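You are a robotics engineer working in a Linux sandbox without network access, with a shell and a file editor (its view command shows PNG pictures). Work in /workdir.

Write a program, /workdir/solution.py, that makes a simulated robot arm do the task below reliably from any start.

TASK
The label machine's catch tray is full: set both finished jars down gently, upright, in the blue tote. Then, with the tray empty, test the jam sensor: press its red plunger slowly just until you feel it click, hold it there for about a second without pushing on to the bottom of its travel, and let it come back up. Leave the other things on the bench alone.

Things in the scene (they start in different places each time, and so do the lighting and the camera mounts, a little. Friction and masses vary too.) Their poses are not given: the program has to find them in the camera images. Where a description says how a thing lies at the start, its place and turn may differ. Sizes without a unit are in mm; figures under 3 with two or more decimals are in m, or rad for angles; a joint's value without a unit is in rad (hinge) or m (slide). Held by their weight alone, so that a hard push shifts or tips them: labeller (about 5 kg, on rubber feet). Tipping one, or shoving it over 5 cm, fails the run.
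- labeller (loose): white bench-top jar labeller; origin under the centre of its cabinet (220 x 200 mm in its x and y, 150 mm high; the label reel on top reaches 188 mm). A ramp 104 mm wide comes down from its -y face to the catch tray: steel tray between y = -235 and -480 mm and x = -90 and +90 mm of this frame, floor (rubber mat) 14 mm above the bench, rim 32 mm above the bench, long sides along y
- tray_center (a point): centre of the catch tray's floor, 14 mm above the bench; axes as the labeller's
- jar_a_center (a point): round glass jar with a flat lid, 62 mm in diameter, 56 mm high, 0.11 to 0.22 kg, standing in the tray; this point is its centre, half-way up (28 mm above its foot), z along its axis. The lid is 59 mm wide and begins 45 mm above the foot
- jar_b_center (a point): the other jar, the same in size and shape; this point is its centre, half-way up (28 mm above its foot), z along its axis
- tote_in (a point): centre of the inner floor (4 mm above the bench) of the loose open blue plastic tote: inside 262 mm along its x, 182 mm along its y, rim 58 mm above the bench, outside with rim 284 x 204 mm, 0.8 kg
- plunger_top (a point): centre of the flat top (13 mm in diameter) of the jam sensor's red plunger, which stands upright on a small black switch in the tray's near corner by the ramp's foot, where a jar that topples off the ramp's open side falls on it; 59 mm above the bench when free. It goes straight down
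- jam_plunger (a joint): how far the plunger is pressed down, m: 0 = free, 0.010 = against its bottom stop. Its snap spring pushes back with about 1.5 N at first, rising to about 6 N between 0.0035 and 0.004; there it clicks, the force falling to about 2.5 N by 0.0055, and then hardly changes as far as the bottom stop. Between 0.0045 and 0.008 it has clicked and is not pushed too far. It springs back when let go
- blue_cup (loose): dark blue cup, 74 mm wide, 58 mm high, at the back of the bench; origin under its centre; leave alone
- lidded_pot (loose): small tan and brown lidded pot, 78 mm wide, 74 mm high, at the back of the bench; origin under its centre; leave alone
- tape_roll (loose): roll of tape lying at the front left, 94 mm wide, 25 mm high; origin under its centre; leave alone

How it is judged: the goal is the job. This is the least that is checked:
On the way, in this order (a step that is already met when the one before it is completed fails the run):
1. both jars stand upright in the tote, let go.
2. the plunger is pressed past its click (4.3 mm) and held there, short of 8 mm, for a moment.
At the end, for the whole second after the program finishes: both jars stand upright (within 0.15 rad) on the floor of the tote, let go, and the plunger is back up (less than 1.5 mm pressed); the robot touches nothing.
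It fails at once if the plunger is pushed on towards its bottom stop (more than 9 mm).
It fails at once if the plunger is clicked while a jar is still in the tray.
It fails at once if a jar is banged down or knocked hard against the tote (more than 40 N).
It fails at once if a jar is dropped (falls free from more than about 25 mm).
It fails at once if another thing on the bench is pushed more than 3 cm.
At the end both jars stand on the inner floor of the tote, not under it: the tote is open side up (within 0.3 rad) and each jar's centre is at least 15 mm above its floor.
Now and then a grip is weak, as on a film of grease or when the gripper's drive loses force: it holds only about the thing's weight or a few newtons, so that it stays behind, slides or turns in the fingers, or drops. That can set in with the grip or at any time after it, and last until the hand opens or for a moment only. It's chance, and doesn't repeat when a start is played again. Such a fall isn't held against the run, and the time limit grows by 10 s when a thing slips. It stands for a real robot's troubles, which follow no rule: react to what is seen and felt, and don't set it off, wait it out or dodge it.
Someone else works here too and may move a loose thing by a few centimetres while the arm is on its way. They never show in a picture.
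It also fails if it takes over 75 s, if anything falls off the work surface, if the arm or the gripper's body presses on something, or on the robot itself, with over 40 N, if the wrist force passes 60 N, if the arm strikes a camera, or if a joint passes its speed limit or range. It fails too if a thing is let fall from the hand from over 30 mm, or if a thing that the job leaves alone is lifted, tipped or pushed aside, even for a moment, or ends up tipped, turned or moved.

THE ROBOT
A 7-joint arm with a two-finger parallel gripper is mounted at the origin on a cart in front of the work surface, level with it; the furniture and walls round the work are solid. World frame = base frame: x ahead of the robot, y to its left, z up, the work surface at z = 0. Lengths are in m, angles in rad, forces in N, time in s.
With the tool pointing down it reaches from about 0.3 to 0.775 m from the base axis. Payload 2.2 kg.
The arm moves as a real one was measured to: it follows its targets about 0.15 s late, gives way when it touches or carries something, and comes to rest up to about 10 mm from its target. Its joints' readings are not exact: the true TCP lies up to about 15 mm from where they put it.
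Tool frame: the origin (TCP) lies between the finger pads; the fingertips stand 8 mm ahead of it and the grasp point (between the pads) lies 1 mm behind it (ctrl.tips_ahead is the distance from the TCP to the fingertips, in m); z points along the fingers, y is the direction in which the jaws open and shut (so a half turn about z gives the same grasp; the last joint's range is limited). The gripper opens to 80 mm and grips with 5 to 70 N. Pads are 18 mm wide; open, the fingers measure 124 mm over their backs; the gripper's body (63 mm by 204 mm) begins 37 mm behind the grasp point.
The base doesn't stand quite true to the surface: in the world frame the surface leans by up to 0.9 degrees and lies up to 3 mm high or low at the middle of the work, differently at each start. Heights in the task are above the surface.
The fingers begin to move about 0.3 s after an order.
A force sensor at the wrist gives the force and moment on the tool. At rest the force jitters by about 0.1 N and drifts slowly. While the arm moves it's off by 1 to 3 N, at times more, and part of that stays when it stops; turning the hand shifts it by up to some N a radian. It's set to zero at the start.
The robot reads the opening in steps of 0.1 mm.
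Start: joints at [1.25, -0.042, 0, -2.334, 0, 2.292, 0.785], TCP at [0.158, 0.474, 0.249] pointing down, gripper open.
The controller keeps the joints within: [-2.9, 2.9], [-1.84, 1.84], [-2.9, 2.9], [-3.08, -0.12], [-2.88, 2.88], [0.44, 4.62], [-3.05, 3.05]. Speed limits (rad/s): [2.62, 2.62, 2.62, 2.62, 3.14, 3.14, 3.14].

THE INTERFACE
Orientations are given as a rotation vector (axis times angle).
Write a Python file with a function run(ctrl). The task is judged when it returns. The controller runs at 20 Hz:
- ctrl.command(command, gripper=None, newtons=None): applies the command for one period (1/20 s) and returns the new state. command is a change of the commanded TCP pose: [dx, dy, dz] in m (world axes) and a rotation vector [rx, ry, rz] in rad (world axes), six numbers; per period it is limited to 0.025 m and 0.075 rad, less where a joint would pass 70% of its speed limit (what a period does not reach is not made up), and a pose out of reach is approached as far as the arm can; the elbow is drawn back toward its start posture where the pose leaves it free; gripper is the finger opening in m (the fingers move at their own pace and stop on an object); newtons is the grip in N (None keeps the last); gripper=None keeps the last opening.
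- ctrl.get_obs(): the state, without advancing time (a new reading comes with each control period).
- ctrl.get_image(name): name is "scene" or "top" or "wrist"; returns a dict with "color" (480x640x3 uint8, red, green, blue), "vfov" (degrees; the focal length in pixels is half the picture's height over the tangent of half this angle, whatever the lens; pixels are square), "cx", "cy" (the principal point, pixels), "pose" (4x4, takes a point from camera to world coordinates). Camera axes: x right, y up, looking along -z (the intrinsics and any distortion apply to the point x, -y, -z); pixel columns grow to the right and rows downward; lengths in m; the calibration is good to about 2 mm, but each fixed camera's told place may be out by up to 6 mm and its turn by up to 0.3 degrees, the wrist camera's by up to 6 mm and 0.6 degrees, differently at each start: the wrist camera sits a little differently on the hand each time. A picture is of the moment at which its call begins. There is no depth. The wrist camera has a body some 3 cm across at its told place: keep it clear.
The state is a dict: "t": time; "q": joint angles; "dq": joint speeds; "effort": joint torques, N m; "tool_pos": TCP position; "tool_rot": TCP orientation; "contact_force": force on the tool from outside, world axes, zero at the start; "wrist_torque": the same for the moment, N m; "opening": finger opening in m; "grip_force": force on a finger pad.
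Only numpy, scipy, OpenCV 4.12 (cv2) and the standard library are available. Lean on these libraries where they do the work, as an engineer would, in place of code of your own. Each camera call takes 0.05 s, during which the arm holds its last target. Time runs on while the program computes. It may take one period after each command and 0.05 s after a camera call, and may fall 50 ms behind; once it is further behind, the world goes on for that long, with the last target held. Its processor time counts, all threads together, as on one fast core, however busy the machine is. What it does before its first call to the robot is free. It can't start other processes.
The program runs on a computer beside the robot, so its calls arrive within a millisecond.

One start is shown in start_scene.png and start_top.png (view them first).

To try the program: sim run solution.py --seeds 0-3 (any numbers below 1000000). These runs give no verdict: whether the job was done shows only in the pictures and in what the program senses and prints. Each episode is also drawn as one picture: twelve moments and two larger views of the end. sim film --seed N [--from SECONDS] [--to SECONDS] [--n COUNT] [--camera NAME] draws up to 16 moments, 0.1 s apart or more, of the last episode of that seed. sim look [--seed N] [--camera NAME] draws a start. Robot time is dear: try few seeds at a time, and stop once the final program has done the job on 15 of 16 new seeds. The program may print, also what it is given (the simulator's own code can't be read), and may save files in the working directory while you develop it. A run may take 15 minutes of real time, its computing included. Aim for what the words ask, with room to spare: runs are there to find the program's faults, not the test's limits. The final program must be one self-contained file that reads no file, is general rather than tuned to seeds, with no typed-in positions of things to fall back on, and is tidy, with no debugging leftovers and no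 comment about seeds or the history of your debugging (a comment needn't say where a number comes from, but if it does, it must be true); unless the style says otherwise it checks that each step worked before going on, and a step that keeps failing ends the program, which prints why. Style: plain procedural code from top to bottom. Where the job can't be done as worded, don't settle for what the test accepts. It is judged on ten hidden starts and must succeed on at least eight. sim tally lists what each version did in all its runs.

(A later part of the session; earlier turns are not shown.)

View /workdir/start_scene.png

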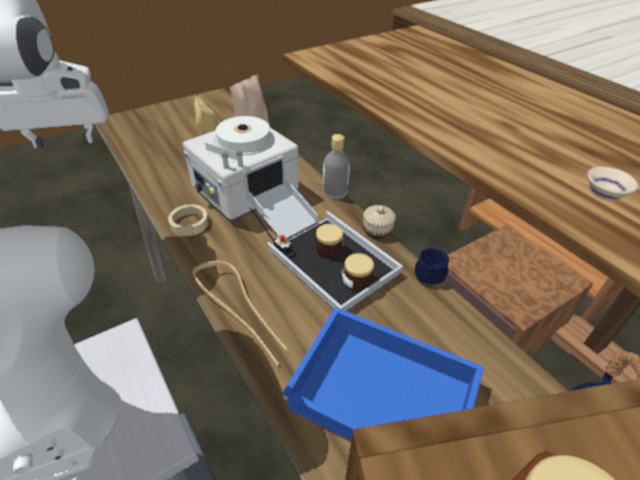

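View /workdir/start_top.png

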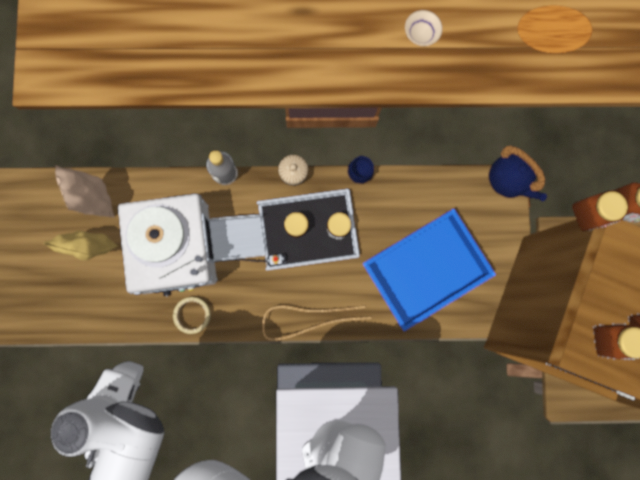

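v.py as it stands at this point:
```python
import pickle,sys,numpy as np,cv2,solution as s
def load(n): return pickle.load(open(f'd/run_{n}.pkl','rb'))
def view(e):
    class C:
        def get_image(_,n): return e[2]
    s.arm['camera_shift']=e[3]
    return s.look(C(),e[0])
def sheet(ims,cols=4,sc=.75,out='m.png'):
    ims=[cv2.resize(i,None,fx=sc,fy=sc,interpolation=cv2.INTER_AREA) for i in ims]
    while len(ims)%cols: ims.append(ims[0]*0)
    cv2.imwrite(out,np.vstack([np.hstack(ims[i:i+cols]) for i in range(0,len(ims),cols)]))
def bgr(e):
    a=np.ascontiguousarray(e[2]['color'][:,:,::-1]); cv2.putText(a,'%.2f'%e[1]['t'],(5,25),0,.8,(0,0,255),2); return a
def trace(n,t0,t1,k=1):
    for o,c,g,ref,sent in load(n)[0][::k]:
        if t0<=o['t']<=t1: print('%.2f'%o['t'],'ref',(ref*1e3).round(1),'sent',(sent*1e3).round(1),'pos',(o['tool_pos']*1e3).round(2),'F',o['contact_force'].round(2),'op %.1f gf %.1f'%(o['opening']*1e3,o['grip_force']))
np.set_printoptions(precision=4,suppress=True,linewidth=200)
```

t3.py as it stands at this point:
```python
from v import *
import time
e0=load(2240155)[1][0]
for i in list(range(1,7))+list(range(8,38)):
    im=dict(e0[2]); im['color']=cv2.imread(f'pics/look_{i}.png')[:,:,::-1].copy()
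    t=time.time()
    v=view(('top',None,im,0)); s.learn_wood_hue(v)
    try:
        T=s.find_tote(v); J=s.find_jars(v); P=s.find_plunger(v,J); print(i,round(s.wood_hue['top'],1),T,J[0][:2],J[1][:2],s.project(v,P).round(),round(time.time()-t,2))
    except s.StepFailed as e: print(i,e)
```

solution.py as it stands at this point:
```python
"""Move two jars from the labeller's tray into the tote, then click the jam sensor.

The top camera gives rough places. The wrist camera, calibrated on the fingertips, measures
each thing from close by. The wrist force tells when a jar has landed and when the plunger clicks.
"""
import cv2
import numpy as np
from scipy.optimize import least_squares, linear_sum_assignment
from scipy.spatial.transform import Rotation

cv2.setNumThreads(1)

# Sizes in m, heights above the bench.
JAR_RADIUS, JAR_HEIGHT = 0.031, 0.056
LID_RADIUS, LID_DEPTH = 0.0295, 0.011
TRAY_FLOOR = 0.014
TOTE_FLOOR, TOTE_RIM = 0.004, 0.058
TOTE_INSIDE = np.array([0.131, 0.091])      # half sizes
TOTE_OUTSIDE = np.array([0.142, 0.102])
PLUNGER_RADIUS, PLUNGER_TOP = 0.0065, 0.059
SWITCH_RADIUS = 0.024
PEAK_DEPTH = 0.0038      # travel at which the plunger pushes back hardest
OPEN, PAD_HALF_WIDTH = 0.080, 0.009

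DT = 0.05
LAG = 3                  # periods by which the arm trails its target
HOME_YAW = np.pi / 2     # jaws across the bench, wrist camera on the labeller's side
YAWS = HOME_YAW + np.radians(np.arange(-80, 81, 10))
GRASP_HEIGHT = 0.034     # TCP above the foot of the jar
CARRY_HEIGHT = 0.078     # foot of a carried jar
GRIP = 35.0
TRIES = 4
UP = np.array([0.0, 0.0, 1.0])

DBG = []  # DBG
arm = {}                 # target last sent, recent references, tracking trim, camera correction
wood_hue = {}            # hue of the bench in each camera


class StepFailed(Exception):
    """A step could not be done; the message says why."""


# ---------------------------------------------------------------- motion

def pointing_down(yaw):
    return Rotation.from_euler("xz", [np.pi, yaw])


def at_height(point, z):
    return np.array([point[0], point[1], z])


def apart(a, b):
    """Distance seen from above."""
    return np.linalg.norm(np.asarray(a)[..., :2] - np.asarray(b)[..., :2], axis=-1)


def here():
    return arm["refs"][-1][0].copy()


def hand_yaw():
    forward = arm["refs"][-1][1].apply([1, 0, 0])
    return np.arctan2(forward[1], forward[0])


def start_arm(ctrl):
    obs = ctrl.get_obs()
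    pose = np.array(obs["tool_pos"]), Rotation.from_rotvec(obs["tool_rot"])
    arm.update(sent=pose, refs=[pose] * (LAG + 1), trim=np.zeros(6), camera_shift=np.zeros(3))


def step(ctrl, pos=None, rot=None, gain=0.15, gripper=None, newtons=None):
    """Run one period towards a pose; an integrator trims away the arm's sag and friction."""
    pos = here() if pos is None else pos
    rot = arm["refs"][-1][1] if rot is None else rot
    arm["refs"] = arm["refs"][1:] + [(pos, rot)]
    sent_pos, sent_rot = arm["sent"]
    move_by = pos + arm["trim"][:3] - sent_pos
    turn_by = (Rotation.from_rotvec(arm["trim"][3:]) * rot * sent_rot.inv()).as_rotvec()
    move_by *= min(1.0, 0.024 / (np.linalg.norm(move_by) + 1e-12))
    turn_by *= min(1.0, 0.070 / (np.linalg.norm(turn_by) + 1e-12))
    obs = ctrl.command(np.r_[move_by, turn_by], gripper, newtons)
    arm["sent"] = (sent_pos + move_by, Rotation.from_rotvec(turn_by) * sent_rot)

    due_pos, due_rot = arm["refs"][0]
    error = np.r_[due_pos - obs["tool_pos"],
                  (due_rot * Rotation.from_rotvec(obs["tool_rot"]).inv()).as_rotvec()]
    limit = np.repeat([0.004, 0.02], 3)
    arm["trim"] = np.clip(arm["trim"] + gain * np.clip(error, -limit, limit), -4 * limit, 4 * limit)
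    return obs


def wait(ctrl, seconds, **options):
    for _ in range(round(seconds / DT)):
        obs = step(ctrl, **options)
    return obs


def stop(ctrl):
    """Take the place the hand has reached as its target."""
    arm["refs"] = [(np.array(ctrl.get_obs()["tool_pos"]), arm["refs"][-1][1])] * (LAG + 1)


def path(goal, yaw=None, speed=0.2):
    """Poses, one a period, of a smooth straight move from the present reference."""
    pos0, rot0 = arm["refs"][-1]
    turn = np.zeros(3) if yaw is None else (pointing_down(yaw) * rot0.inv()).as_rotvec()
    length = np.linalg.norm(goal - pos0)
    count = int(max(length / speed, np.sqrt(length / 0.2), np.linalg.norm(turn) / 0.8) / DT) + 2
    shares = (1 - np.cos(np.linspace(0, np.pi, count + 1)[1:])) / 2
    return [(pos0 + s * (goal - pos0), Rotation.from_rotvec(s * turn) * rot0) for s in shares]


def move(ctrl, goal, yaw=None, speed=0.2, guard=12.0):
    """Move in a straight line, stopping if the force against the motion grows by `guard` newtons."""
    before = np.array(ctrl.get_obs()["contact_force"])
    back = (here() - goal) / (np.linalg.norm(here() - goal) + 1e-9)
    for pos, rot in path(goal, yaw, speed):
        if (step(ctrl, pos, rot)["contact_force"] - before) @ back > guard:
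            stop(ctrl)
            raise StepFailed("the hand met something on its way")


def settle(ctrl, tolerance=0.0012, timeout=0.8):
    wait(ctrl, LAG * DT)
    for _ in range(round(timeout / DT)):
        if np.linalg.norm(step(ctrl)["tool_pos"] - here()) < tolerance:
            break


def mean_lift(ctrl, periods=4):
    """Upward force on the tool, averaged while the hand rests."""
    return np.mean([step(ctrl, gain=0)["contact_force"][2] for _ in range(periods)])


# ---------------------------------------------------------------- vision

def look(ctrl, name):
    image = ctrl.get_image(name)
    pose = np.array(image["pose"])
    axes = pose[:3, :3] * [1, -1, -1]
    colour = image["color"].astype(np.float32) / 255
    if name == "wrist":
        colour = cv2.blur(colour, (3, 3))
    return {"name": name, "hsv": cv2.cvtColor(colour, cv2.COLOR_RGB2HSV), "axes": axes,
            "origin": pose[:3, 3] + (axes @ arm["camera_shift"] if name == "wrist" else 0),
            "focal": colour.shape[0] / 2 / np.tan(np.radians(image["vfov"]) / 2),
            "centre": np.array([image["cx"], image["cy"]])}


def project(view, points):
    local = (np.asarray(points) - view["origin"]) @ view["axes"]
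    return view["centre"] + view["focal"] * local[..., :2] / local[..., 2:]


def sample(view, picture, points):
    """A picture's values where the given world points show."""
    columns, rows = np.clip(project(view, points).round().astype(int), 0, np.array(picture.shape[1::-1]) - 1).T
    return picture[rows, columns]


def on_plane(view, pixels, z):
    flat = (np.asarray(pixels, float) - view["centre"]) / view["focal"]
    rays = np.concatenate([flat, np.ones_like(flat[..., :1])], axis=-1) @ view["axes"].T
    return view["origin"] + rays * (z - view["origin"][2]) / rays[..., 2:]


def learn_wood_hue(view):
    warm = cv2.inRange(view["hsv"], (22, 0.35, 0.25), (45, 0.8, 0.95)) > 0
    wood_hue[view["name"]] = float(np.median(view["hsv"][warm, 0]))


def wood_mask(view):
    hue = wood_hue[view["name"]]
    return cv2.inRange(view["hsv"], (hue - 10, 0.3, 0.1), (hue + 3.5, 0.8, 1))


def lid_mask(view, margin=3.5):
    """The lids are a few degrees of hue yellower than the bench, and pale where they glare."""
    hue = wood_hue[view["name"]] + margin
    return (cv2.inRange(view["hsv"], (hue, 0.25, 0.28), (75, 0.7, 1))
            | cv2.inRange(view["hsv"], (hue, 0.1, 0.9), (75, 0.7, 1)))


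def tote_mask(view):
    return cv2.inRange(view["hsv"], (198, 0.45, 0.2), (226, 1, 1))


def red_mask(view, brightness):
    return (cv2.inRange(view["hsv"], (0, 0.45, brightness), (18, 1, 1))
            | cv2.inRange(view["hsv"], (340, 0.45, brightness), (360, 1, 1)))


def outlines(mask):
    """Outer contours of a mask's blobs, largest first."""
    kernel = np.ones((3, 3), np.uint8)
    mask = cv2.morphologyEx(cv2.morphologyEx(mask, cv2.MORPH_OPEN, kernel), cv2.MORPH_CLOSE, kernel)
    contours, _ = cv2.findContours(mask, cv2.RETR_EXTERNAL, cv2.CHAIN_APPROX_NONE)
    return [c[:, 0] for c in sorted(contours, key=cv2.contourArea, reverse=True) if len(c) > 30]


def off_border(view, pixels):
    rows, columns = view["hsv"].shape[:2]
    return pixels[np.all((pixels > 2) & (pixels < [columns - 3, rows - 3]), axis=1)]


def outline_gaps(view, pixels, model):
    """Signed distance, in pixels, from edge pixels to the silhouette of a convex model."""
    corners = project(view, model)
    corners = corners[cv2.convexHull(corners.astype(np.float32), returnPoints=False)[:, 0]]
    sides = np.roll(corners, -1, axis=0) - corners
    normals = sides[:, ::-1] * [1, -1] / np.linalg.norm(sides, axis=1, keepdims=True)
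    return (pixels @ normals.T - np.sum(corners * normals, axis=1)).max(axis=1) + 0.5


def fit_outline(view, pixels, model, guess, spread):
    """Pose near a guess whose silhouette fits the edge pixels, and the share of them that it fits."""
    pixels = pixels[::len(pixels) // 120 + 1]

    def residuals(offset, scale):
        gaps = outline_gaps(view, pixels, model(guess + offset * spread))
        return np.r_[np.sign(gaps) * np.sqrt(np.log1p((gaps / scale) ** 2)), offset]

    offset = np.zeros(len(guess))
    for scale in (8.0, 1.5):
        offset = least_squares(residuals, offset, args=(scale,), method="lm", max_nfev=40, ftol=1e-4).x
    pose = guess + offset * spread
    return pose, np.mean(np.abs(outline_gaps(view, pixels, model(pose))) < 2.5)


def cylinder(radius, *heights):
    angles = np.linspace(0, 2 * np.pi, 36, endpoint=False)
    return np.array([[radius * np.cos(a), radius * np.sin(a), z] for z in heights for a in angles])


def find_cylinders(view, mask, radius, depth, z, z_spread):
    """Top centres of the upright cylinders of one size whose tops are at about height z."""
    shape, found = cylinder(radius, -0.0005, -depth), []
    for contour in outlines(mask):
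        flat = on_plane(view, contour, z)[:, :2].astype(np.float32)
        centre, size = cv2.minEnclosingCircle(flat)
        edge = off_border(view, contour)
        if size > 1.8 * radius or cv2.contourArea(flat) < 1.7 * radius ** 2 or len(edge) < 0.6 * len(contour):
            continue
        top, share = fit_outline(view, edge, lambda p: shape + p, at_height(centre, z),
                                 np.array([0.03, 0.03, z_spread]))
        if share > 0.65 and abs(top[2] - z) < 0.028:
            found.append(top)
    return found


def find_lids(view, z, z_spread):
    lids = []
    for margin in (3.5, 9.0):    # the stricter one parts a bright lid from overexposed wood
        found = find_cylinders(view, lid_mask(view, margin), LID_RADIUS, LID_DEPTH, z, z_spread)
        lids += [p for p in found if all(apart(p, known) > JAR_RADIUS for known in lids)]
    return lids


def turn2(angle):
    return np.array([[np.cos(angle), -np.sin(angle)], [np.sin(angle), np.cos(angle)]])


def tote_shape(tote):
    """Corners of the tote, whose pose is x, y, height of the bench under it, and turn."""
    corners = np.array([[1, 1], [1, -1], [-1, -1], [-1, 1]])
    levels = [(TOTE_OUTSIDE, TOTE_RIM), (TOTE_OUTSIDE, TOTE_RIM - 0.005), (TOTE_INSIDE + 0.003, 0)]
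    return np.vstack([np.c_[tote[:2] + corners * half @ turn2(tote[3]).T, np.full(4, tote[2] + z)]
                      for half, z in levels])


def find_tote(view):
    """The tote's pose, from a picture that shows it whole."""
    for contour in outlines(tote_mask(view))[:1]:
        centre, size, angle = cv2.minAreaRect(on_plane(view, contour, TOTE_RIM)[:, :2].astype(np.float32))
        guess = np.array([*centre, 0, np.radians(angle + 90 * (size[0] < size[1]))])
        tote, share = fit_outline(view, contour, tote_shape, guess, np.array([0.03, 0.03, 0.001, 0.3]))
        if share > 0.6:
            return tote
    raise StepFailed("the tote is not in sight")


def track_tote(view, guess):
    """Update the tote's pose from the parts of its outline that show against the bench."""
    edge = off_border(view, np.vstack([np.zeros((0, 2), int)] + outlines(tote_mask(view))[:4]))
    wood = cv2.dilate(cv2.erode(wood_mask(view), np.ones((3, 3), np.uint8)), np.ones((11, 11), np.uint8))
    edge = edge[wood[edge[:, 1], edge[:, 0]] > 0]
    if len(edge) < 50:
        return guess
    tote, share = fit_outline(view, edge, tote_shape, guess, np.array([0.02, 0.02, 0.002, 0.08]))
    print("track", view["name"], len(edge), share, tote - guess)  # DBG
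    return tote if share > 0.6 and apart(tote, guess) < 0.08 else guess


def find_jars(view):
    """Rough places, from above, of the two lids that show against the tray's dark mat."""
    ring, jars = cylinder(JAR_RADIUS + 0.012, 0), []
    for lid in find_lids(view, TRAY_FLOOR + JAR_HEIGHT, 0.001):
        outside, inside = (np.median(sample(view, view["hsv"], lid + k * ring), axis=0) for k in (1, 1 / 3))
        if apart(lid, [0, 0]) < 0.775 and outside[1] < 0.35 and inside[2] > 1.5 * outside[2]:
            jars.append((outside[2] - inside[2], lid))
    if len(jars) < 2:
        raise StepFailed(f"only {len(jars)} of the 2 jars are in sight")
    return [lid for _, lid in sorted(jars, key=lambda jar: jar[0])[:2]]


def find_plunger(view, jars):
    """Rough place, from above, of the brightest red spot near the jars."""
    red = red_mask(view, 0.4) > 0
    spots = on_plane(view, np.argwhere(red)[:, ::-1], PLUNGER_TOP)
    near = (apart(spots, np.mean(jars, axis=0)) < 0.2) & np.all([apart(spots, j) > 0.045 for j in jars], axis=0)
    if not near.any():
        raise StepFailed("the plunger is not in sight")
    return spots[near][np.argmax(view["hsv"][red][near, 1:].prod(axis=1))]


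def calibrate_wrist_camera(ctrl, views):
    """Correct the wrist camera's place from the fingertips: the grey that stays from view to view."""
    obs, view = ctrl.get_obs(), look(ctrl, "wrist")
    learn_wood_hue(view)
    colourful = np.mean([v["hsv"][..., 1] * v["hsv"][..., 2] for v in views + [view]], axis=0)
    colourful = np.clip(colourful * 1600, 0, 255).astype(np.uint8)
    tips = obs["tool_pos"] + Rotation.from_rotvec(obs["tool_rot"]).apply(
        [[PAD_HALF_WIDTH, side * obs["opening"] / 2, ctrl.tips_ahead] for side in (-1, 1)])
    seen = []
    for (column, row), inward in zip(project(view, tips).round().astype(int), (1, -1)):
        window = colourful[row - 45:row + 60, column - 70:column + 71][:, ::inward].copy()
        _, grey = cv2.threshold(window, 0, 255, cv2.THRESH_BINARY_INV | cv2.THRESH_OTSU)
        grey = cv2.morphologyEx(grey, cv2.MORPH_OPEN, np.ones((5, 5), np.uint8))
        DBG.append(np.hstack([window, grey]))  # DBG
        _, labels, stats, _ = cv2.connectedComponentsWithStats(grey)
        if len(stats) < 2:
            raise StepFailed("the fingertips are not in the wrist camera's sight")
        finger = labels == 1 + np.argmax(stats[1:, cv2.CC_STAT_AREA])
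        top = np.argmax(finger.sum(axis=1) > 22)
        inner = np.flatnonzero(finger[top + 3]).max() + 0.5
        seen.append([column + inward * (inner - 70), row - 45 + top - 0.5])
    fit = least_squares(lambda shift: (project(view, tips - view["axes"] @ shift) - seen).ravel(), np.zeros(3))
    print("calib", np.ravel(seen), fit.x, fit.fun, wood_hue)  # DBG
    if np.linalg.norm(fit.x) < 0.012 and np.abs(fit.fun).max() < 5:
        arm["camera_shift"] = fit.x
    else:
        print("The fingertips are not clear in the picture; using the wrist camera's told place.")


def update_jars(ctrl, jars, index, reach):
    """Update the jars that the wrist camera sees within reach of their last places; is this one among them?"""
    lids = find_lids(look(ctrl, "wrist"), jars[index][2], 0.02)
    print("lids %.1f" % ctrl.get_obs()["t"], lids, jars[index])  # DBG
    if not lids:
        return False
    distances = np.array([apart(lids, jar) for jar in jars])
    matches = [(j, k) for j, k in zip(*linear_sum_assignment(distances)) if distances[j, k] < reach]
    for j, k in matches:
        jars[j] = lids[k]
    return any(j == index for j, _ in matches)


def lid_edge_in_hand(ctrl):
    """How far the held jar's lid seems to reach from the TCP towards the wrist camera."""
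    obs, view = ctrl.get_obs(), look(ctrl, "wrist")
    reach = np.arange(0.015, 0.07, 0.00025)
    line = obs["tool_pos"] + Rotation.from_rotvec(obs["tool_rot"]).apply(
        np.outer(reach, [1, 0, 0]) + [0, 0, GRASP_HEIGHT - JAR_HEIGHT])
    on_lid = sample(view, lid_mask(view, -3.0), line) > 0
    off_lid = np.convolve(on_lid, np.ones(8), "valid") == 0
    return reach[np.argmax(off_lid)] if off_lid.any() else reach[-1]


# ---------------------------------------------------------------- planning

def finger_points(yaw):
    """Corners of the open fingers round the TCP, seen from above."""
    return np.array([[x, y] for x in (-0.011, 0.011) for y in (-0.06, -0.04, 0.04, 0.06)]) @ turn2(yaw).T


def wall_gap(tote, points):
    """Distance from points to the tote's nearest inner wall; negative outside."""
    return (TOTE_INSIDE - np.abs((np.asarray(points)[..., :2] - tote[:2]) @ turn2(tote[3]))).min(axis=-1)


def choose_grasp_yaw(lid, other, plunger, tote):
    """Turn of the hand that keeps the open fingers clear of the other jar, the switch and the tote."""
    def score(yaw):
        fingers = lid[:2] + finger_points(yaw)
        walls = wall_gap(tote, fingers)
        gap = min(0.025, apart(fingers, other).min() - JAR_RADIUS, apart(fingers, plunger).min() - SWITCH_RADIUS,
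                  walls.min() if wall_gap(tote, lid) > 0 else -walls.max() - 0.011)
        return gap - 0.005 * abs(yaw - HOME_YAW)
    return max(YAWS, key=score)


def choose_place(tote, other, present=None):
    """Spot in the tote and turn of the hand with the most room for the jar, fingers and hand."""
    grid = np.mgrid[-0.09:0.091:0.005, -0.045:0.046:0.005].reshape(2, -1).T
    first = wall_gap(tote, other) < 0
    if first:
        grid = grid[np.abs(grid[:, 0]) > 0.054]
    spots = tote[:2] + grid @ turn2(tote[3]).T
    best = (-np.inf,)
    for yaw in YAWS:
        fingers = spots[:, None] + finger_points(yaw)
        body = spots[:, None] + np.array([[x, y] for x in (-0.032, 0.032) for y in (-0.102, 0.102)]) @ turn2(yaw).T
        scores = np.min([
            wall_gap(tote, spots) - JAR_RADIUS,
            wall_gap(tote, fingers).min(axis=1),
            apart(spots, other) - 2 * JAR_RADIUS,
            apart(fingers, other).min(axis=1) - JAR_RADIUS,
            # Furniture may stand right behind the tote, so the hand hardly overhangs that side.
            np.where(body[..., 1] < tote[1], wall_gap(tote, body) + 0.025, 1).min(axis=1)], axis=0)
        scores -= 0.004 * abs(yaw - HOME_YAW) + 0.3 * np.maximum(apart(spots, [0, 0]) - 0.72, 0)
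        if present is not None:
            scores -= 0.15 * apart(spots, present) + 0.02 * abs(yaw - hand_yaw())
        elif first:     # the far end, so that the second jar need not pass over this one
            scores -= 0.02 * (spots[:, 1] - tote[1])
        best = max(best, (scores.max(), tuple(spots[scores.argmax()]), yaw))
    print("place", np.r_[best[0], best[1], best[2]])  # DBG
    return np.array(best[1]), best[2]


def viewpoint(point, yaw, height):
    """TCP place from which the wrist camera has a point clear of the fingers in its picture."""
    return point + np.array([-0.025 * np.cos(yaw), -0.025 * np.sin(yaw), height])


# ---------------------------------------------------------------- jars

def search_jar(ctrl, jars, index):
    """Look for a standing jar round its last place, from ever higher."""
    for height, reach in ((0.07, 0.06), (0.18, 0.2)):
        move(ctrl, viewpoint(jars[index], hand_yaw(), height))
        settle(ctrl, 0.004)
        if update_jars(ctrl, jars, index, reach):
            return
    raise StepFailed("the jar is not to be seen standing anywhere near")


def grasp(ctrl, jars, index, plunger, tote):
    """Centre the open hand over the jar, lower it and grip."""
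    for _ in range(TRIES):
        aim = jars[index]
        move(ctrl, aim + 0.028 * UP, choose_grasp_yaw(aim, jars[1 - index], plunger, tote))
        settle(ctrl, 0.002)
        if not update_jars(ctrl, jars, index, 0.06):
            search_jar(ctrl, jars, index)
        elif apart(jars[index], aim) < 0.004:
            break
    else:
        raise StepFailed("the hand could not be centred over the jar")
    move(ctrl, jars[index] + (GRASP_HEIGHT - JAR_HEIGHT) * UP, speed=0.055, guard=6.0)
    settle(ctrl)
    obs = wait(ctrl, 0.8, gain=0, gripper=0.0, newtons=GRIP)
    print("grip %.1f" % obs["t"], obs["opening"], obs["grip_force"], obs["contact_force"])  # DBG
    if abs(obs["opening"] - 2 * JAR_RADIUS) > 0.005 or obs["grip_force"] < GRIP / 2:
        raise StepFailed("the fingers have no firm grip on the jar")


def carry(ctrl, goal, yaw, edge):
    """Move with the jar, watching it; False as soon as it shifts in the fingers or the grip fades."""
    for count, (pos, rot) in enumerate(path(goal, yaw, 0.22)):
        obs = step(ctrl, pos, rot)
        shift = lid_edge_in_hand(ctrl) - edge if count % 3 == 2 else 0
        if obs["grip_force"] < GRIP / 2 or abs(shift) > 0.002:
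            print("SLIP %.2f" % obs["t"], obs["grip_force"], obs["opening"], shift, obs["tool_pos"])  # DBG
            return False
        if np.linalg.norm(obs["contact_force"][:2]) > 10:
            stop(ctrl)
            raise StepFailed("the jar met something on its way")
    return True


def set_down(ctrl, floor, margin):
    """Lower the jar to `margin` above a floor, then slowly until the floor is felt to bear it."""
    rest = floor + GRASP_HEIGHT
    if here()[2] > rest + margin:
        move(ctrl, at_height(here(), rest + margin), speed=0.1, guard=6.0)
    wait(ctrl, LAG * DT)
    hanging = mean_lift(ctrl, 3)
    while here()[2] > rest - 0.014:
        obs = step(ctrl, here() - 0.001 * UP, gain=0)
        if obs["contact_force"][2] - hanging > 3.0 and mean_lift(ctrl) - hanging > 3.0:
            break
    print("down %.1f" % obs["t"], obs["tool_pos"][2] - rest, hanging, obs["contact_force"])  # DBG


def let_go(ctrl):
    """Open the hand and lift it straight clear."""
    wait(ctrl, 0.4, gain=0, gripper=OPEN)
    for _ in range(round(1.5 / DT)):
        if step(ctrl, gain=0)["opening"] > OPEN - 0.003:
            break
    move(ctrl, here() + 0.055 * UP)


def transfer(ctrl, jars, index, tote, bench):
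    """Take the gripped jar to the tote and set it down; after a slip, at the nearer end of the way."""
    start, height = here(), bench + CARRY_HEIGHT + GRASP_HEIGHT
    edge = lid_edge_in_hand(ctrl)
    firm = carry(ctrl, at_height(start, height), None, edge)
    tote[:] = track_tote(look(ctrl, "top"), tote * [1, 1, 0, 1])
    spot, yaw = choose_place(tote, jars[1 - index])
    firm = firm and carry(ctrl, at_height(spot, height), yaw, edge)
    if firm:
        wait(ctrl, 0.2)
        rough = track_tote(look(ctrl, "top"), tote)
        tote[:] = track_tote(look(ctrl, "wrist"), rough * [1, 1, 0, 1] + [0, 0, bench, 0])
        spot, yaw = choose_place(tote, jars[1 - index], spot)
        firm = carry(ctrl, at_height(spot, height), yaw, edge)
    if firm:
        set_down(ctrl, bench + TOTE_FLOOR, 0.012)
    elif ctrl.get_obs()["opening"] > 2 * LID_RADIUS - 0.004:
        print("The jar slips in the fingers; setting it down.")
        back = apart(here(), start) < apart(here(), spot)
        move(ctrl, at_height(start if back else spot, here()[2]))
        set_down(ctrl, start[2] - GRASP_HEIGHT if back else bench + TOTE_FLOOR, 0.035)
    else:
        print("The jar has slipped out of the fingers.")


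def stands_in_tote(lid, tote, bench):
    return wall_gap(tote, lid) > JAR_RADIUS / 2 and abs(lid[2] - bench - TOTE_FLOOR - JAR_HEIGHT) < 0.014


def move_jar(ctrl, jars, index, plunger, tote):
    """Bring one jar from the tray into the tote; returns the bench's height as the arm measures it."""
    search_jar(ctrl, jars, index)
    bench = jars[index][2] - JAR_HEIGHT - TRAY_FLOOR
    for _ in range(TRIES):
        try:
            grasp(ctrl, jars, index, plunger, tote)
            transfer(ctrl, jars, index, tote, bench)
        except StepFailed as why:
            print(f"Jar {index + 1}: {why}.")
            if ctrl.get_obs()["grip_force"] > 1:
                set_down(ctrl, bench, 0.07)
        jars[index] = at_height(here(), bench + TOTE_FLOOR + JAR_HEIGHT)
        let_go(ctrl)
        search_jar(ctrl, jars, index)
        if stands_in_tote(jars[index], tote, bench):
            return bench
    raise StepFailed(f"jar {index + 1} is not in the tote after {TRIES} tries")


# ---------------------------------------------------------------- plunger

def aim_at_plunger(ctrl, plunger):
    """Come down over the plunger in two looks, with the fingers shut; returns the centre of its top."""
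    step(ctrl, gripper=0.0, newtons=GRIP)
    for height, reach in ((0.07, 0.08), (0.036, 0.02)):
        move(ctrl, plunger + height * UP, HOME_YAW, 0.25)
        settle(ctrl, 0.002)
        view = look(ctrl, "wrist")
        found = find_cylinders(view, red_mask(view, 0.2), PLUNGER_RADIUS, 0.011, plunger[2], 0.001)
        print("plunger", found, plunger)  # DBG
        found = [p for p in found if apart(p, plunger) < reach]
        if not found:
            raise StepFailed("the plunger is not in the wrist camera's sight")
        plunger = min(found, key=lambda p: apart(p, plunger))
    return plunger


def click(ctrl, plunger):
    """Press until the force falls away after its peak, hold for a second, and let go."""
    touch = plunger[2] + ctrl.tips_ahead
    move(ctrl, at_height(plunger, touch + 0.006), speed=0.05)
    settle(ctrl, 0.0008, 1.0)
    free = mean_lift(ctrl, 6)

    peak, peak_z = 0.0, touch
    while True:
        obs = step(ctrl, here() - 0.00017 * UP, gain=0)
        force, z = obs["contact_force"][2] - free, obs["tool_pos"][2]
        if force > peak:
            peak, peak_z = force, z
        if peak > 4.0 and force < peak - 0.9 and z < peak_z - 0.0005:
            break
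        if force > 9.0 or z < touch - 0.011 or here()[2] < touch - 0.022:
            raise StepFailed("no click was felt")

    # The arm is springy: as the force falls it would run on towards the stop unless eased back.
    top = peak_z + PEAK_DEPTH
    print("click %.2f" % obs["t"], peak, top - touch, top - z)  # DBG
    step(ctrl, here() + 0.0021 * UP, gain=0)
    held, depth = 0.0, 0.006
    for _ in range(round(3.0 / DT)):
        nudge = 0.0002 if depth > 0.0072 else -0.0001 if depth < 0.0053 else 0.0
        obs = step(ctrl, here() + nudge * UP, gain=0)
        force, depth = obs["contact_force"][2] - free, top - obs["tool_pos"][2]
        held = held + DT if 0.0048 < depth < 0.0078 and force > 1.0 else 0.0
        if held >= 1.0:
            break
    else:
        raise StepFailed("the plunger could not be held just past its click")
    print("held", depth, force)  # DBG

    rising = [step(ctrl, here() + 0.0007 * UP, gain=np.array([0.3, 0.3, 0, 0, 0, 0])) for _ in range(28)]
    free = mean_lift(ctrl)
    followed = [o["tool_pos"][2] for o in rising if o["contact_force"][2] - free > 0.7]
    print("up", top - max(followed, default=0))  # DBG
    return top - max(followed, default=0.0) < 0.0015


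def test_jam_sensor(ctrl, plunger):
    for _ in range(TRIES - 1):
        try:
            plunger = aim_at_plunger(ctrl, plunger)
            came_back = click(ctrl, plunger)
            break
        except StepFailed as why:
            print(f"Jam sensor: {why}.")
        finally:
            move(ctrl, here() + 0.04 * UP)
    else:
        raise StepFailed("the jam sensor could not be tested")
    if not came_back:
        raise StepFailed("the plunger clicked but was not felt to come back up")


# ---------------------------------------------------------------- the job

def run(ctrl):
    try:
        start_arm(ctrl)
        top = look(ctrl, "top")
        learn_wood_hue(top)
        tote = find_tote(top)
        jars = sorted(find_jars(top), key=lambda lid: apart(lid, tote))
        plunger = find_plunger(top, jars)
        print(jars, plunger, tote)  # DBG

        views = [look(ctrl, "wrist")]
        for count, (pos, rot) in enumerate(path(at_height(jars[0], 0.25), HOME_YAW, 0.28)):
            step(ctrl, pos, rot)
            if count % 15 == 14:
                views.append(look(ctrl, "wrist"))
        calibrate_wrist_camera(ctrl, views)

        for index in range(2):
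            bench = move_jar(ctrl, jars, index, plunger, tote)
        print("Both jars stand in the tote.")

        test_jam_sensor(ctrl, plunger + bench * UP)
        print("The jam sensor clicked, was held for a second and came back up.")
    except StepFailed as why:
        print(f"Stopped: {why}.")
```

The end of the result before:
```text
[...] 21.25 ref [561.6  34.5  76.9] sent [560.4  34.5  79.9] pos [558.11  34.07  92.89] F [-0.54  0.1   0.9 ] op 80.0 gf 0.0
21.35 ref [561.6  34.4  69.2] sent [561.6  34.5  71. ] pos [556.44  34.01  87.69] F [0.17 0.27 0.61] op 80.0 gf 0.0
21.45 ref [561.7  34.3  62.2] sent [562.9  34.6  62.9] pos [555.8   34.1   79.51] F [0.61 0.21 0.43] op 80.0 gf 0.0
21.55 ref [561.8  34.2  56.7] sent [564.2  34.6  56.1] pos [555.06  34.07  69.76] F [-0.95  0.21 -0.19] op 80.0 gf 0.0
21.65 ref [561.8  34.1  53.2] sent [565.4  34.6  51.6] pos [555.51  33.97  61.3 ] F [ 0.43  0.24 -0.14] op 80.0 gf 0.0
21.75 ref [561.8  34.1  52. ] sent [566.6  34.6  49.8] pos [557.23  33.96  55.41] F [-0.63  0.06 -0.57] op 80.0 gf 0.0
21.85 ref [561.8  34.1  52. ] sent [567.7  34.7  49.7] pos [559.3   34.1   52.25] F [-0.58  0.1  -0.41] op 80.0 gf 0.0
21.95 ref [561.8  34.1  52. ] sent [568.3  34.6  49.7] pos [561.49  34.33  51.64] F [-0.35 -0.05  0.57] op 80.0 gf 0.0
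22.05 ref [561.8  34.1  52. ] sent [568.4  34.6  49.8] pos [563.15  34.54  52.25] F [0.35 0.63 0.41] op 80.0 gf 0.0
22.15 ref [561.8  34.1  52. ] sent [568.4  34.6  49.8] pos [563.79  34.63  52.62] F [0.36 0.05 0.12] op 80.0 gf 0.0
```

```bash
cd /workdir; python3 -c "
from v import *
for n in (2240155,2243114,2243200,2242900,2242919):
    log,_=load(n); out=[]; run=[]
    for i in range(8,len(log)):
        o,c,g,ref,sent=log[i]
        v=o['tool_pos']-log[i-1][0]['tool_pos']; dr=ref-log[i-8][3]
        if v[2]<-.0001 and dr[2]<-.001 and np.linalg.norm(dr[:2])<.0015 and np.linalg.norm(v[:2])<.1*abs(v[2]):
            r=ref[:2]/np.linalg.norm(ref[:2]); run.append(((log[i-3][4]-o['tool_pos'])[:2]@r,np.linalg.norm(ref[:2])))
        elif run:
            if len(run)>2: out.append('%.1f@%.2f'%(np.mean(run,0)[0]*1e3,run[0][1]))
            run=[]
    print(n,out)
"
```

```text
2240155 ['7.3@0.53', '8.3@0.66', '8.3@0.66', '6.3@0.59', '5.4@0.49', '5.4@0.49', '5.4@0.49']
2243114 ['6.8@0.57', '6.4@0.56', '7.7@0.56', '10.4@0.56']
2243200 ['7.7@0.57', '5.0@0.58', '4.1@0.58', '6.8@0.58', '4.4@0.51', '4.1@0.51', '4.1@0.51']
2242900 ['7.9@0.58', '9.7@0.53', '7.3@0.53', '9.5@0.43', '6.5@0.43', '2.0@0.50', '2.0@0.50', '2.0@0.50']
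2242919 ['7.5@0.50', '9.9@0.53', '6.2@0.56', '10.7@0.62', '4.8@0.48', '4.3@0.48', '4.3@0.48', '4.4@0.48']
```

```bash
cd /workdir; python3 - <<'E'
s=open('solution.py').read()
def rep(a,b):
    global s
    assert a in s,a
    s=s.replace(a,b)
rep('''    for pos, rot in path(goal, yaw, speed):
        if (step''','''    if back[2] > 0.9:
        # Joint friction draws a descending hand towards the base; lean against that from the outset.
        outward = at_height(goal, 0) / apart(goal, [0, 0])
        arm["trim"][:3] += outward * max(DESCENT_LEAN - arm["trim"][:3] @ outward, 0)
    for pos, rot in path(goal, yaw, speed):
        if (step''')
rep("GRIP = 35.0\n","DESCENT_LEAN = 0.005\nGRIP = 35.0\n")
rep("            found.append(top)\n","            found.append((share, top))\n")
rep('"""Top centres of the upright cylinders of one size whose tops are at about height z."""','"""(Quality of fit, top centre) of the upright cylinders of one size with tops at about height z."""')
a=s.index("def find_lids"); b=s.index("def turn2")
s=s[:a]+'''def find_lids(view, z, z_spread):
    """Lid centres. The loose mask copes with the tote's blue glow, the strict one with overexposed wood."""
    found = [lid for margin in (-12.0, 3.5, 9.0)
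             for lid in find_cylinders(view, lid_mask(view, margin), LID_RADIUS, LID_DEPTH, z, z_spread)]
    lids = []
    for _, lid in sorted(found, key=lambda fit: -fit[0]):
        if all(apart(lid, known) > JAR_RADIUS for known in lids):
            lids.append(lid)
    return lids


'''+s[b:]
rep("def lid_mask(view, margin=3.5):","def lid_mask(view, margin):")
rep("lid_mask(view, -3.0), line","lid_mask(view, -6.0), line")
rep("found = [p for p in found if apart(p, plunger) < reach]","found = [p for _, p in found if apart(p, plunger) < reach]")
rep("np.mean(np.abs(outline_gaps(view, pixels, model(pose))) < 2.5)","np.mean(1 / (1 + (outline_gaps(view, pixels, model(pose)) / 2.5) ** 4))")
rep("GRIP / 2","WEAK_GRIP")
rep("GRIP = 35.0\n","GRIP, WEAK_GRIP = 35.0, 3.0\n")
rep("here() - 0.001 * UP","here() - 0.0008 * UP")
rep("        DBG.append(np.hstack([window, grey]))  # DBG\n","")
rep("DBG = []  # DBG\n","")
open('solution.py','w').write(s)
E
python3 t3.py | awk '{print NF}' | sort | uniq -c;  python3 t3.py | grep -c sight; cat solution.py wrap.txt > dev.py; sim run dev.py --seeds 1,5,6,7 | tee out.txt
```

```text
     13 14
     17 15
      6 16
0
seed 1: ran (45.23 s, 0.28 s of it while the program computed)
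  peaks (forces smoothed over 0.04 s; joint_speed as a share of its limit): {'wrist_N': 6.03, 'joint_speed': 0.39}
  printed:
    [array([ 0.5497, -0.0805,  0.0701]), array([0.5524, 0.0502, 0.0699])] [0.4677 0.0934 0.059 ] [ 0.5198 -0.2935 -0.0002  2.9893]
    calib [195.5 360.5 500.5 360.5] [ 0.0036 -0.004   0.0002] [ 0.0001  0.0876 -0.0001 -0.0877] {'top': 33.488346099853516, 'wrist': 31.716609954833984}
    lids 4.8 [array([ 0.5577, -0.0915,  0.076 ])] [ 0.5497 -0.0805  0.0701]
    lids 5.6 [array([ 0.5586, -0.0949,  0.0721])] [ 0.5577 -0.0915  0.076 ]
    grip 8.4 0.061388 34.99774932861328 [-0.1879  0.4309  2.6747]
    track top 349 0.9979560535667877 [ 0.     -0.0002 -0.0011  0.0011]
    place [ 0.0253  0.5757 -0.292   2.2689]
    track top 56 0.9950877620274532 [ 0.0029 -0.0002  0.     -0.0005]
    track wrist 386 0.9980918788444718 [-0.0012 -0.0152  0.0032  0.0063]
    place [ 0.0228  0.5774 -0.3071  2.2689]
    down 14.2 -0.004609301794160768 -1.82511312840648 [-0.1868  1.264   1.3572]
    lids 16.8 [array([ 0.5761, -0.3072,  0.0643])] [ 0.5774 -0.3071  0.066 ]
    lids 19.2 [array([0.5601, 0.0395, 0.0757])] [0.5524 0.0502 0.0699]
    lids 21.1 [array([0.5615, 0.0417, 0.0765])] [0.5601 0.0395 0.0757]
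    grip 23.1 0.061285 35.0009286403656 [0.0839 0.2417 0.2334]
    track top 361 0.9975336615314343 [-0.0017  0.0154 -0.0007 -0.0064]
    place [ 0.027   0.4833 -0.2678  1.9199]
    track top 232 0.9928947453743372 [-0.0001 -0.0003 -0.0011 -0.0002]
    track wrist 649 0.9924557868473016 [ 0.0078 -0.0129 -0.      0.0022]
    place [ 0.0209  0.4826 -0.2697  1.9199]
    down 28.4 0.0026705782590905613 -1.7215300259854154 [-0.0711 -0.0077  1.9005]
    lids 30.5 [array([ 0.4862, -0.2732,  0.0642]), array([ 0.5809, -0.3066,  0.0624])] [ 0.4826 -0.2697  0.0657]
    Both jars stand in the tote.
    plunger [(np.float64(0.9863883209567275), array([0.4783, 0.0849, 0.0646]))] [0.4677 0.0934 0.0647]
    plunger [(np.float64(0.9809657964088739), array([0.4779, 0.0859, 0.0651]))] [0.4783 0.0849 0.0646]
    click 40.73 5.98588995949494 0.0004821153784111132 0.004796257511496857
    held 0.006189002550522654 3.057969821836501
    up 0.00036602366693204436
    The jam sensor clicked, was held for a second and came back up.
    LOG d/run_2245070.pkl
seed 5: ran (45.33 s, 0.17 s of it while the program computed)
  peaks (forces smoothed over 0.04 s; joint_speed as a share of its limit): {'wrist_N': 6.0, 'joint_speed': 0.36}
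  printed:
    [array([ 0.4722, -0.0874,  0.0701]), array([0.5261, 0.0048, 0.0701])] [0.4647 0.0839 0.059 ] [ 0.4509 -0.2807 -0.0008  3.1069]
    calib [217.5 330.5 518.5 333.5] [-0.0018  0.0032 -0.0013] [ 0.0009  1.5827 -0.0009 -1.5838] {'top': 32.830169677734375, 'wrist': 32.78759765625}
    lids 4.7 [array([ 0.4782, -0.0886,  0.0725])] [ 0.4722 -0.0874  0.0701]
    lids 6.1 [array([ 0.4789, -0.0892,  0.0715])] [ 0.4782 -0.0886  0.0725]
    grip 8.8 0.061388 34.95915234088898 [-0.5399 -0.1201  0.3832]
    track top 323 0.9896053441325589 [ 0.0001 -0.0001 -0.0027  0.0009]
    place [ 0.024   0.3964 -0.269   0.6981]
    track top 207 0.9791218632938012 [-0.0017 -0.0007 -0.0014 -0.0002]
    track wrist 289 0.9997076219238494 [-0.0001 -0.0061 -0.0023  0.0106]
    place [ 0.0235  0.3944 -0.2763  0.6981]
    down 14.2 -0.006100233910972121 -2.0245920283021235 [-1.6577  0.5517  4.2278]
    lids 17.1 [array([ 0.3994, -0.2787,  0.0568])] [ 0.3944 -0.2763  0.0625]
    lids 19.0 [array([0.5349, 0.0025, 0.0735])] [0.5261 0.0048 0.0701]
    lids 21.2 [array([0.5327, 0.0039, 0.0733])] [0.5349 0.0025 0.0735]
    grip 23.2 0.061388 34.99870240688324 [-1.2827 -0.2491  2.1718]
    track top 359 0.9905929344259359 [ 0.0018  0.0064 -0.003  -0.0112]
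    place [ 0.0244  0.4968 -0.2578  1.0472]
    track top 151 0.9802267613868064 [-0.0006  0.0006 -0.0014  0.0089]
    track wrist 752 0.9960253629046426 [ 0.006  -0.0075  0.     -0.0004]
    place [ 0.0227  0.5021 -0.2644  1.0472]
    down 28.9 -0.0026851662701571216 -1.4117672072667615 [-0.634   0.0662  1.7806]
    lids 31.2 [array([ 0.5068, -0.2666,  0.0581])] [ 0.5021 -0.2644  0.0635]
    Both jars stand in the tote.
    plunger [(np.float64(0.9942626415692036), array([0.4717, 0.0838, 0.0616]))] [0.4647 0.0839 0.0625]
    plunger [(np.float64(0.9852839485062796), array([0.4711, 0.0844, 0.0619]))] [0.4717 0.0838 0.0616]
    click 40.88 5.996024439205756 0.001921435797298629 0.004826986627601962
    held 0.006466354101507477 3.0909475701725184
    up 4.866016931101558e-06
    The jam sensor clicked, was held for a second and came back up.
    LOG d/run_2245107.pkl
seed 6: ran (44.18 s, 0.07 s of it while the program computed)
  peaks (forces smoothed over 0.04 s; joint_speed as a share of its limit): {'wrist_N': 6.05, 'joint_speed': 0.37}
  printed:
    [array([ 0.5366, -0.0101,  0.0701]), array([0.5376, 0.1057, 0.0701])] [0.4752 0.1756 0.059 ] [ 0.5003 -0.2496 -0.0002  0.5457]
    calib [214.5 360.5 531.5 359.5] [-0.0024 -0.0027  0.0042] [-0.0002 -0.4064  0.0002  0.4067] {'top': 31.79998779296875, 'wrist': 33.86058044433594}
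    lids 4.4 [array([ 0.5386, -0.01  ,  0.0771])] [ 0.5366 -0.0101  0.0701]
    lids 5.6 [array([ 0.5393, -0.0098,  0.0773])] [ 0.5386 -0.01    0.0771]
    grip 8.4 0.061388 34.993547201156616 [-0.3818  0.0946  1.0851]
    track top 285 0.9994438637608584 [-0.0001 -0.0001 -0.0005 -0.0012]
    place [ 0.0243  0.542  -0.2127  1.2217]
    track top 143 0.9759584986380693 [-0.0002  0.0002 -0.0006  0.002 ]
    track wrist 609 0.9980348062463977 [ 0.0034 -0.0018 -0.      0.0044]
    place [ 0.0243  0.5449 -0.214   1.2217]
    down 13.8 -0.0022538306490969134 -1.6881201433440516 [-1.0878  0.2279  1.6915]
    lids 16.0 [array([ 0.5502, -0.2151,  0.0653])] [ 0.5449 -0.214   0.0671]
    lids 18.2 [array([0.542 , 0.1068, 0.0784])] [0.5376 0.1057 0.0701]
    lids 19.8 [array([0.5414, 0.1066, 0.0781])] [0.542  0.1068 0.0784]
    grip 21.8 0.061388 35.000354647636414 [-1.0961 -0.0576  1.9792]
    track top 301 0.9992590595089806 [-0.003   0.0016 -0.0007 -0.0059]
    place [ 0.025   0.4652 -0.2593  1.2217]
    track top 165 0.9757232855565611 [-0.0003  0.0003 -0.0008 -0.0035]
    track wrist 416 0.9996472428828351 [ 0.0025 -0.0012 -0.0002  0.0082]
    place [ 0.0245  0.4674 -0.2604  1.2217]
    down 27.5 -0.00016322141173708005 -1.816380761797437 [-1.5147  1.5135  3.0527]
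    lids 29.9 [array([ 0.471 , -0.263 ,  0.0653]), array([ 0.5515, -0.214 ,  0.0616])] [ 0.4674 -0.2604  0.0684]
    Both jars stand in the tote.
    plunger [(np.float64(0.9958211858855913), array([0.4803, 0.1769, 0.0669]))] [0.4752 0.1756 0.0674]
    plunger [(np.float64(0.970149114031015), array([0.4799, 0.1777, 0.0675]))] [0.4803 0.1769 0.0669]
    click 39.73 5.929396075970199 0.0008430971526655479 0.004433990120960657
    held 0.005764693850534283 2.6913733632187826
    up 0.00010780731502356422
    The jam sensor clicked, was held for a second and came back up.
    LOG d/run_2245108.pkl
seed 7: ran (46.73 s, 0.13 s of it while the program computed)
  peaks (forces smoothed over 0.04 s; joint_speed as a share of its limit): {'wrist_N': 5.99, 'joint_speed': 0.36}
  printed:
    [array([ 0.5242, -0.0111,  0.07  ]), array([0.5491, 0.0886, 0.07  ])] [0.4663 0.17   0.059 ] [ 0.4993 -0.2612 -0.0001  2.2352]
    calib [203.5 353.5 512.5 352.5] [ 0.0011 -0.0017  0.0015] [-0.0002 -0.408   0.0002  0.4083] {'top': 33.142845153808594, 'wrist': 32.571407318115234}
    lids 4.4 [array([ 0.5254, -0.0126,  0.0757])] [ 0.5242 -0.0111  0.07  ]
    lids 5.7 [array([ 0.526 , -0.0129,  0.0745])] [ 0.5254 -0.0126  0.0757]
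    grip 8.4 0.061491 34.91282248869538 [-0.5997  0.2822  0.6028]
    track top 275 0.9989490004269469 [ 0.0002 -0.0001 -0.0006 -0.0011]
    place [ 0.0296  0.4617 -0.221   1.5708]
    track top 200 0.9629492135913883 [-0.0002 -0.0002 -0.0008  0.0024]
    track wrist 706 0.9760313599867053 [ 0.002  -0.0049 -0.0047  0.0148]
    place [ 0.0288  0.4667 -0.2236  1.5708]
    down 13.8 -0.00651596988559229 -2.1022459191049623 [-1.0226 -0.095   2.3197]
    lids 16.8 [array([ 0.4705, -0.2247,  0.0602])] [ 0.4667 -0.2236  0.0657]
    lids 18.8 [array([0.5508, 0.0863, 0.078 ])] [0.5491 0.0886 0.07  ]
    lids 20.3 [array([0.5511, 0.0863, 0.0771])] [0.5508 0.0863 0.078 ]
    grip 22.3 0.061388 34.98285899779148 [-0.859  -0.0659  1.615 ]
    track top 286 0.9983252229722092 [-0.0018  0.005  -0.0007 -0.016 ]
    place [ 0.0229  0.5351 -0.2906  1.5708]
    track top 121 0.9062765590463818 [-0.0004 -0.002  -0.0012  0.0045]
    track wrist 447 0.994240204614962 [ 0.0032 -0.0101 -0.0062  0.014 ]
    place [ 0.026   0.5321 -0.2942  1.5708]
    down 28.5 -0.003991782077863444 -2.0720195580861778 [-0.8957  0.8538  1.4743]
    lids 31.1 [array([ 0.5348, -0.2964,  0.0609]), array([ 0.4674, -0.2263,  0.0571])] [ 0.5321 -0.2942  0.068 ]
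    Both jars stand in the tote.
    plunger [(np.float64(0.9959249936093624), array([0.4709, 0.1704, 0.0669]))] [0.4663 0.17   0.067 ]
    plunger [(np.float64(0.9799237292541129), array([0.4703, 0.1714, 0.0672]))] [0.4709 0.1704 0.0669]
    click 42.28 5.80785600613338 -0.0004893756800550542 0.004718210858822
    held 0.006458897658865148 2.621382174500282
    up -0.00024326076513976613
    The jam sensor clicked, was held for a second and came back up.
    LOG d/run_2245177.pkl
seed 1 drawn, picture: /workdir/pics/film_11_1.png
seed 5 drawn, picture: /workdir/pics/film_11_5.png
seed 6 drawn, picture: /workdir/pics/film_11_6.png
seed 7 drawn, picture: /workdir/pics/film_11_7.png
4 run
```

```bash
cd /workdir; sim run dev.py --seeds 8-15 > out.txt; grep -vE "track|place|plunger \[|lids|calib|^    \[arr|printed" out.txt
```

```text
seed 8: ran (44.58 s, 0.13 s of it while the program computed)
  peaks (forces smoothed over 0.04 s; joint_speed as a share of its limit): {'wrist_N': 6.02, 'joint_speed': 0.37}; upsets: ['tote was moved 16 mm at 10.0 s']
    grip 8.3 0.061388 34.97820317745209 [-0.044  -0.0296  1.0319]
    down 13.6 0.0008888438911589178 -1.6645545625261988 [-0.9131  0.3221  2.0394]
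    grip 21.5 0.061388 34.99800503253937 [-0.631  -0.1708  1.3133]
    down 27.2 0.0021108398889247704 -1.9078069705237564 [-0.3645  0.6843  1.2179]
    Both jars stand in the tote.
    click 40.07 5.911723279791394 -4.167392196822994e-05 0.004589957752055826
    held 0.006231238504965056 2.923821323998192
    up 0.0001331112672256496
    The jam sensor clicked, was held for a second and came back up.
    LOG d/run_2246141.pkl
seed 9: ran (44.66 s, 0.06 s of it while the program computed)
  peaks (forces smoothed over 0.04 s; joint_speed as a share of its limit): {'wrist_N': 6.01, 'joint_speed': 0.36}; upsets: ['tote was moved 22 mm at 10.3 s']
    grip 8.4 0.061388 34.998754262924194 [-0.8331 -0.0793  2.3467]
    down 14.0 9.768389664333021e-05 -1.873841520693233 [-3.6177  1.1386  7.923 ]
    grip 21.8 0.061285 35.00480532646179 [-1.5534 -0.2312  1.8941]
    down 27.6 0.004045251572526172 -2.0315016798432106 [-1.0523  0.1627  1.7508]
    Both jars stand in the tote.
    click 40.21 6.102613401977545 0.0012511595121106472 0.004895171177803984
    held 0.006794550799572391 2.974289624718933
    up -2.7976869339821353e-05
    The jam sensor clicked, was held for a second and came back up.
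    LOG d/run_2246201.pkl
seed 10: ran (47.2 s, 0.15 s of it while the program computed)
  peaks (forces smoothed over 0.04 s; joint_speed as a share of its limit): {'wrist_N': 6.5, 'joint_speed': 0.36}
    grip 8.6 0.061388 34.99185919761658 [-0.317  -0.2048  0.6753]
    down 14.3 -0.0036623760725237806 -1.6915752799267523 [-0.5983  0.6789  1.562 ]
    grip 22.6 0.061285 35.00161528587341 [-0.7039 -0.5057  1.364 ]
    down 29.2 -0.005360402203219976 -1.1357553339093702 [-1.764   0.9643  6.512 ]
    Both jars stand in the tote.
    click 42.70 5.916055113876604 -0.00016293574866438343 0.004780075725729943
    held 0.006482245871238329 3.203558276548704
    up -1.9033245728411474e-05
    The jam sensor clicked, was held for a second and came back up.
    LOG d/run_2245957.pkl
seed 11: ran (47.17 s, 0.27 s of it while the program computed)
  peaks (forces smoothed over 0.04 s; joint_speed as a share of its limit): {'wrist_N': 6.04, 'joint_speed': 0.5}
    grip 8.8 0.061491 34.93252578919055 [-0.3336 -0.0584  1.0573]
    down 14.4 -0.001987498516609204 -1.2985586794401367 [-1.3108  0.5338  1.9803]
    grip 24.4 0.061696999999999995 9.593076556921005 [0.5634 0.2321 0.8086]
    down 29.9 0.004009501735859837 -1.1092633877708633 [-0.7965  0.7054  2.2625]
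    Both jars stand in the tote.
    click 42.67 6.118781107948444 -0.0005374696332601653 0.004769783779706757
    held 0.006293087173238274 2.7532166131588798
    up -1.3365799685333135e-05
    The jam sensor clicked, was held for a second and came back up.
    LOG d/run_2246086.pkl
seed 12: ran (44.67 s, 0.07 s of it while the program computed)
  peaks (forces smoothed over 0.04 s; joint_speed as a share of its limit): {'wrist_N': 5.99, 'joint_speed': 0.38}
    grip 8.4 0.061491 34.961357647553086 [-0.9615  0.044   2.2078]
    down 13.9 0.0017134565313215375 -1.1533401707017925 [-1.2896  1.0092  2.9348]
    grip 22.3 0.061388 34.98372576199472 [-1.1609 -0.0838  3.1296]
    down 27.4 0.002363090850618803 -1.8412476577023995 [-1.5534  1.9236  3.4439]
    Both jars stand in the tote.
    click 40.22 6.036455433363916 0.0003681318431341951 0.0049450521180132295
    held 0.006647973824822545 3.055144646695176
    up 0.0002877479073202238
    The jam sensor clicked, was held for a second and came back up.
    LOG d/run_2246414.pkl
seed 13: ran (47.17 s, 0.27 s of it while the program computed)
  peaks (forces smoothed over 0.04 s; joint_speed as a share of its limit): {'wrist_N': 6.36, 'joint_speed': 0.47}; upsets: ['tote was moved 32 mm at 3.6 s']
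    grip 8.8 0.061388 34.9911493062973 [ 0.2202 -0.1662  1.4856]
    down 14.4 -0.004045221918365718 -0.8096475924570367 [-0.4563  0.9375  2.2935]
    grip 23.7 0.061388 34.999335408210754 [-0.7769 -0.2295  2.0491]
    down 29.8 -0.0004442815081250051 -1.456372339516206 [-0.2928  0.5147  1.786 ]
    Both jars stand in the tote.
    click 42.72 6.067241388673773 0.00015667129751090192 0.0049327319940342534
    held 0.0066759759122489715 2.8277375633328754
    up -4.93076980924434e-05
    The jam sensor clicked, was held for a second and came back up.
    LOG d/run_2246563.pkl
seed 14: ran (47.05 s, 0.45 s of it while the program computed)
  peaks (forces smoothed over 0.04 s; joint_speed as a share of its limit): {'wrist_N': 10.02, 'joint_speed': 0.36}
    grip 8.8 0.061388 34.965054279891774 [-1.4517  0.3311  2.4644]
    down 14.2 -0.0013130164631812782 -2.400779833216664 [-2.0336  1.3728  3.8512]
    grip 22.1 0.061388 34.98158249025437 [-0.4252  0.051   0.8764]
    down 28.4 0.002883784324963702 -1.2251639281374354 [-1.4794  0.9144  2.8277]
    Both jars stand in the tote.
    click 42.60 5.663077823891393 -0.0004481734636905266 0.005027734878128146
    held 0.006888859637636288 2.835164345168313
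    up 0.00010508391928482075
    The jam sensor clicked, was held for a second and came back up.
    LOG d/run_2246585.pkl
seed 15: ran (47.25 s, 0.3 s of it while the program computed)
  peaks (forces smoothed over 0.04 s; joint_speed as a share of its limit): {'wrist_N': 6.0, 'joint_speed': 0.39}
    grip 8.8 0.061388 34.9766562929517 [-0.6657  0.0394  1.4694]
    SLIP 10.65 34.99880790710449 0.061285 0.0020000000000000018 [ 0.563  -0.1759  0.1191]
    The jar slips in the fingers; setting it down.
    down 14.8 -0.00012547582513406513 -1.046045255111738 [-1.1648  0.7865  1.9574]
    grip 23.6 0.061388 34.99083706481578 [-0.8983 -0.0671  2.9067]
    down 29.6 -0.00443472334208149 -2.134249381559306 [-1.1707 -0.4394  0.9068]
    Both jars stand in the tote.
    click 42.80 5.669986160677584 0.0014482734276940606 0.005045008895626105
    held 0.006763407983229303 2.6278695343958263
    up 0.001263252482818819
    The jam sensor clicked, was held for a second and came back up.
    LOG d/run_2246791.pkl
seed 8 drawn, picture: /workdir/pics/film_19_8.png
seed 9 drawn, picture: /workdir/pics/film_19_9.png
seed 10 drawn, picture: /workdir/pics/film_19_10.png
seed 11 drawn, picture: /workdir/pics/film_19_11.png
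seed 12 drawn, picture: /workdir/pics/film_19_12.png
seed 13 drawn, picture: /workdir/pics/film_19_13.png
seed 14 drawn, picture: /workdir/pics/film_19_14.png
seed 15 drawn, picture: /workdir/pics/film_19_15.png
8 run
```

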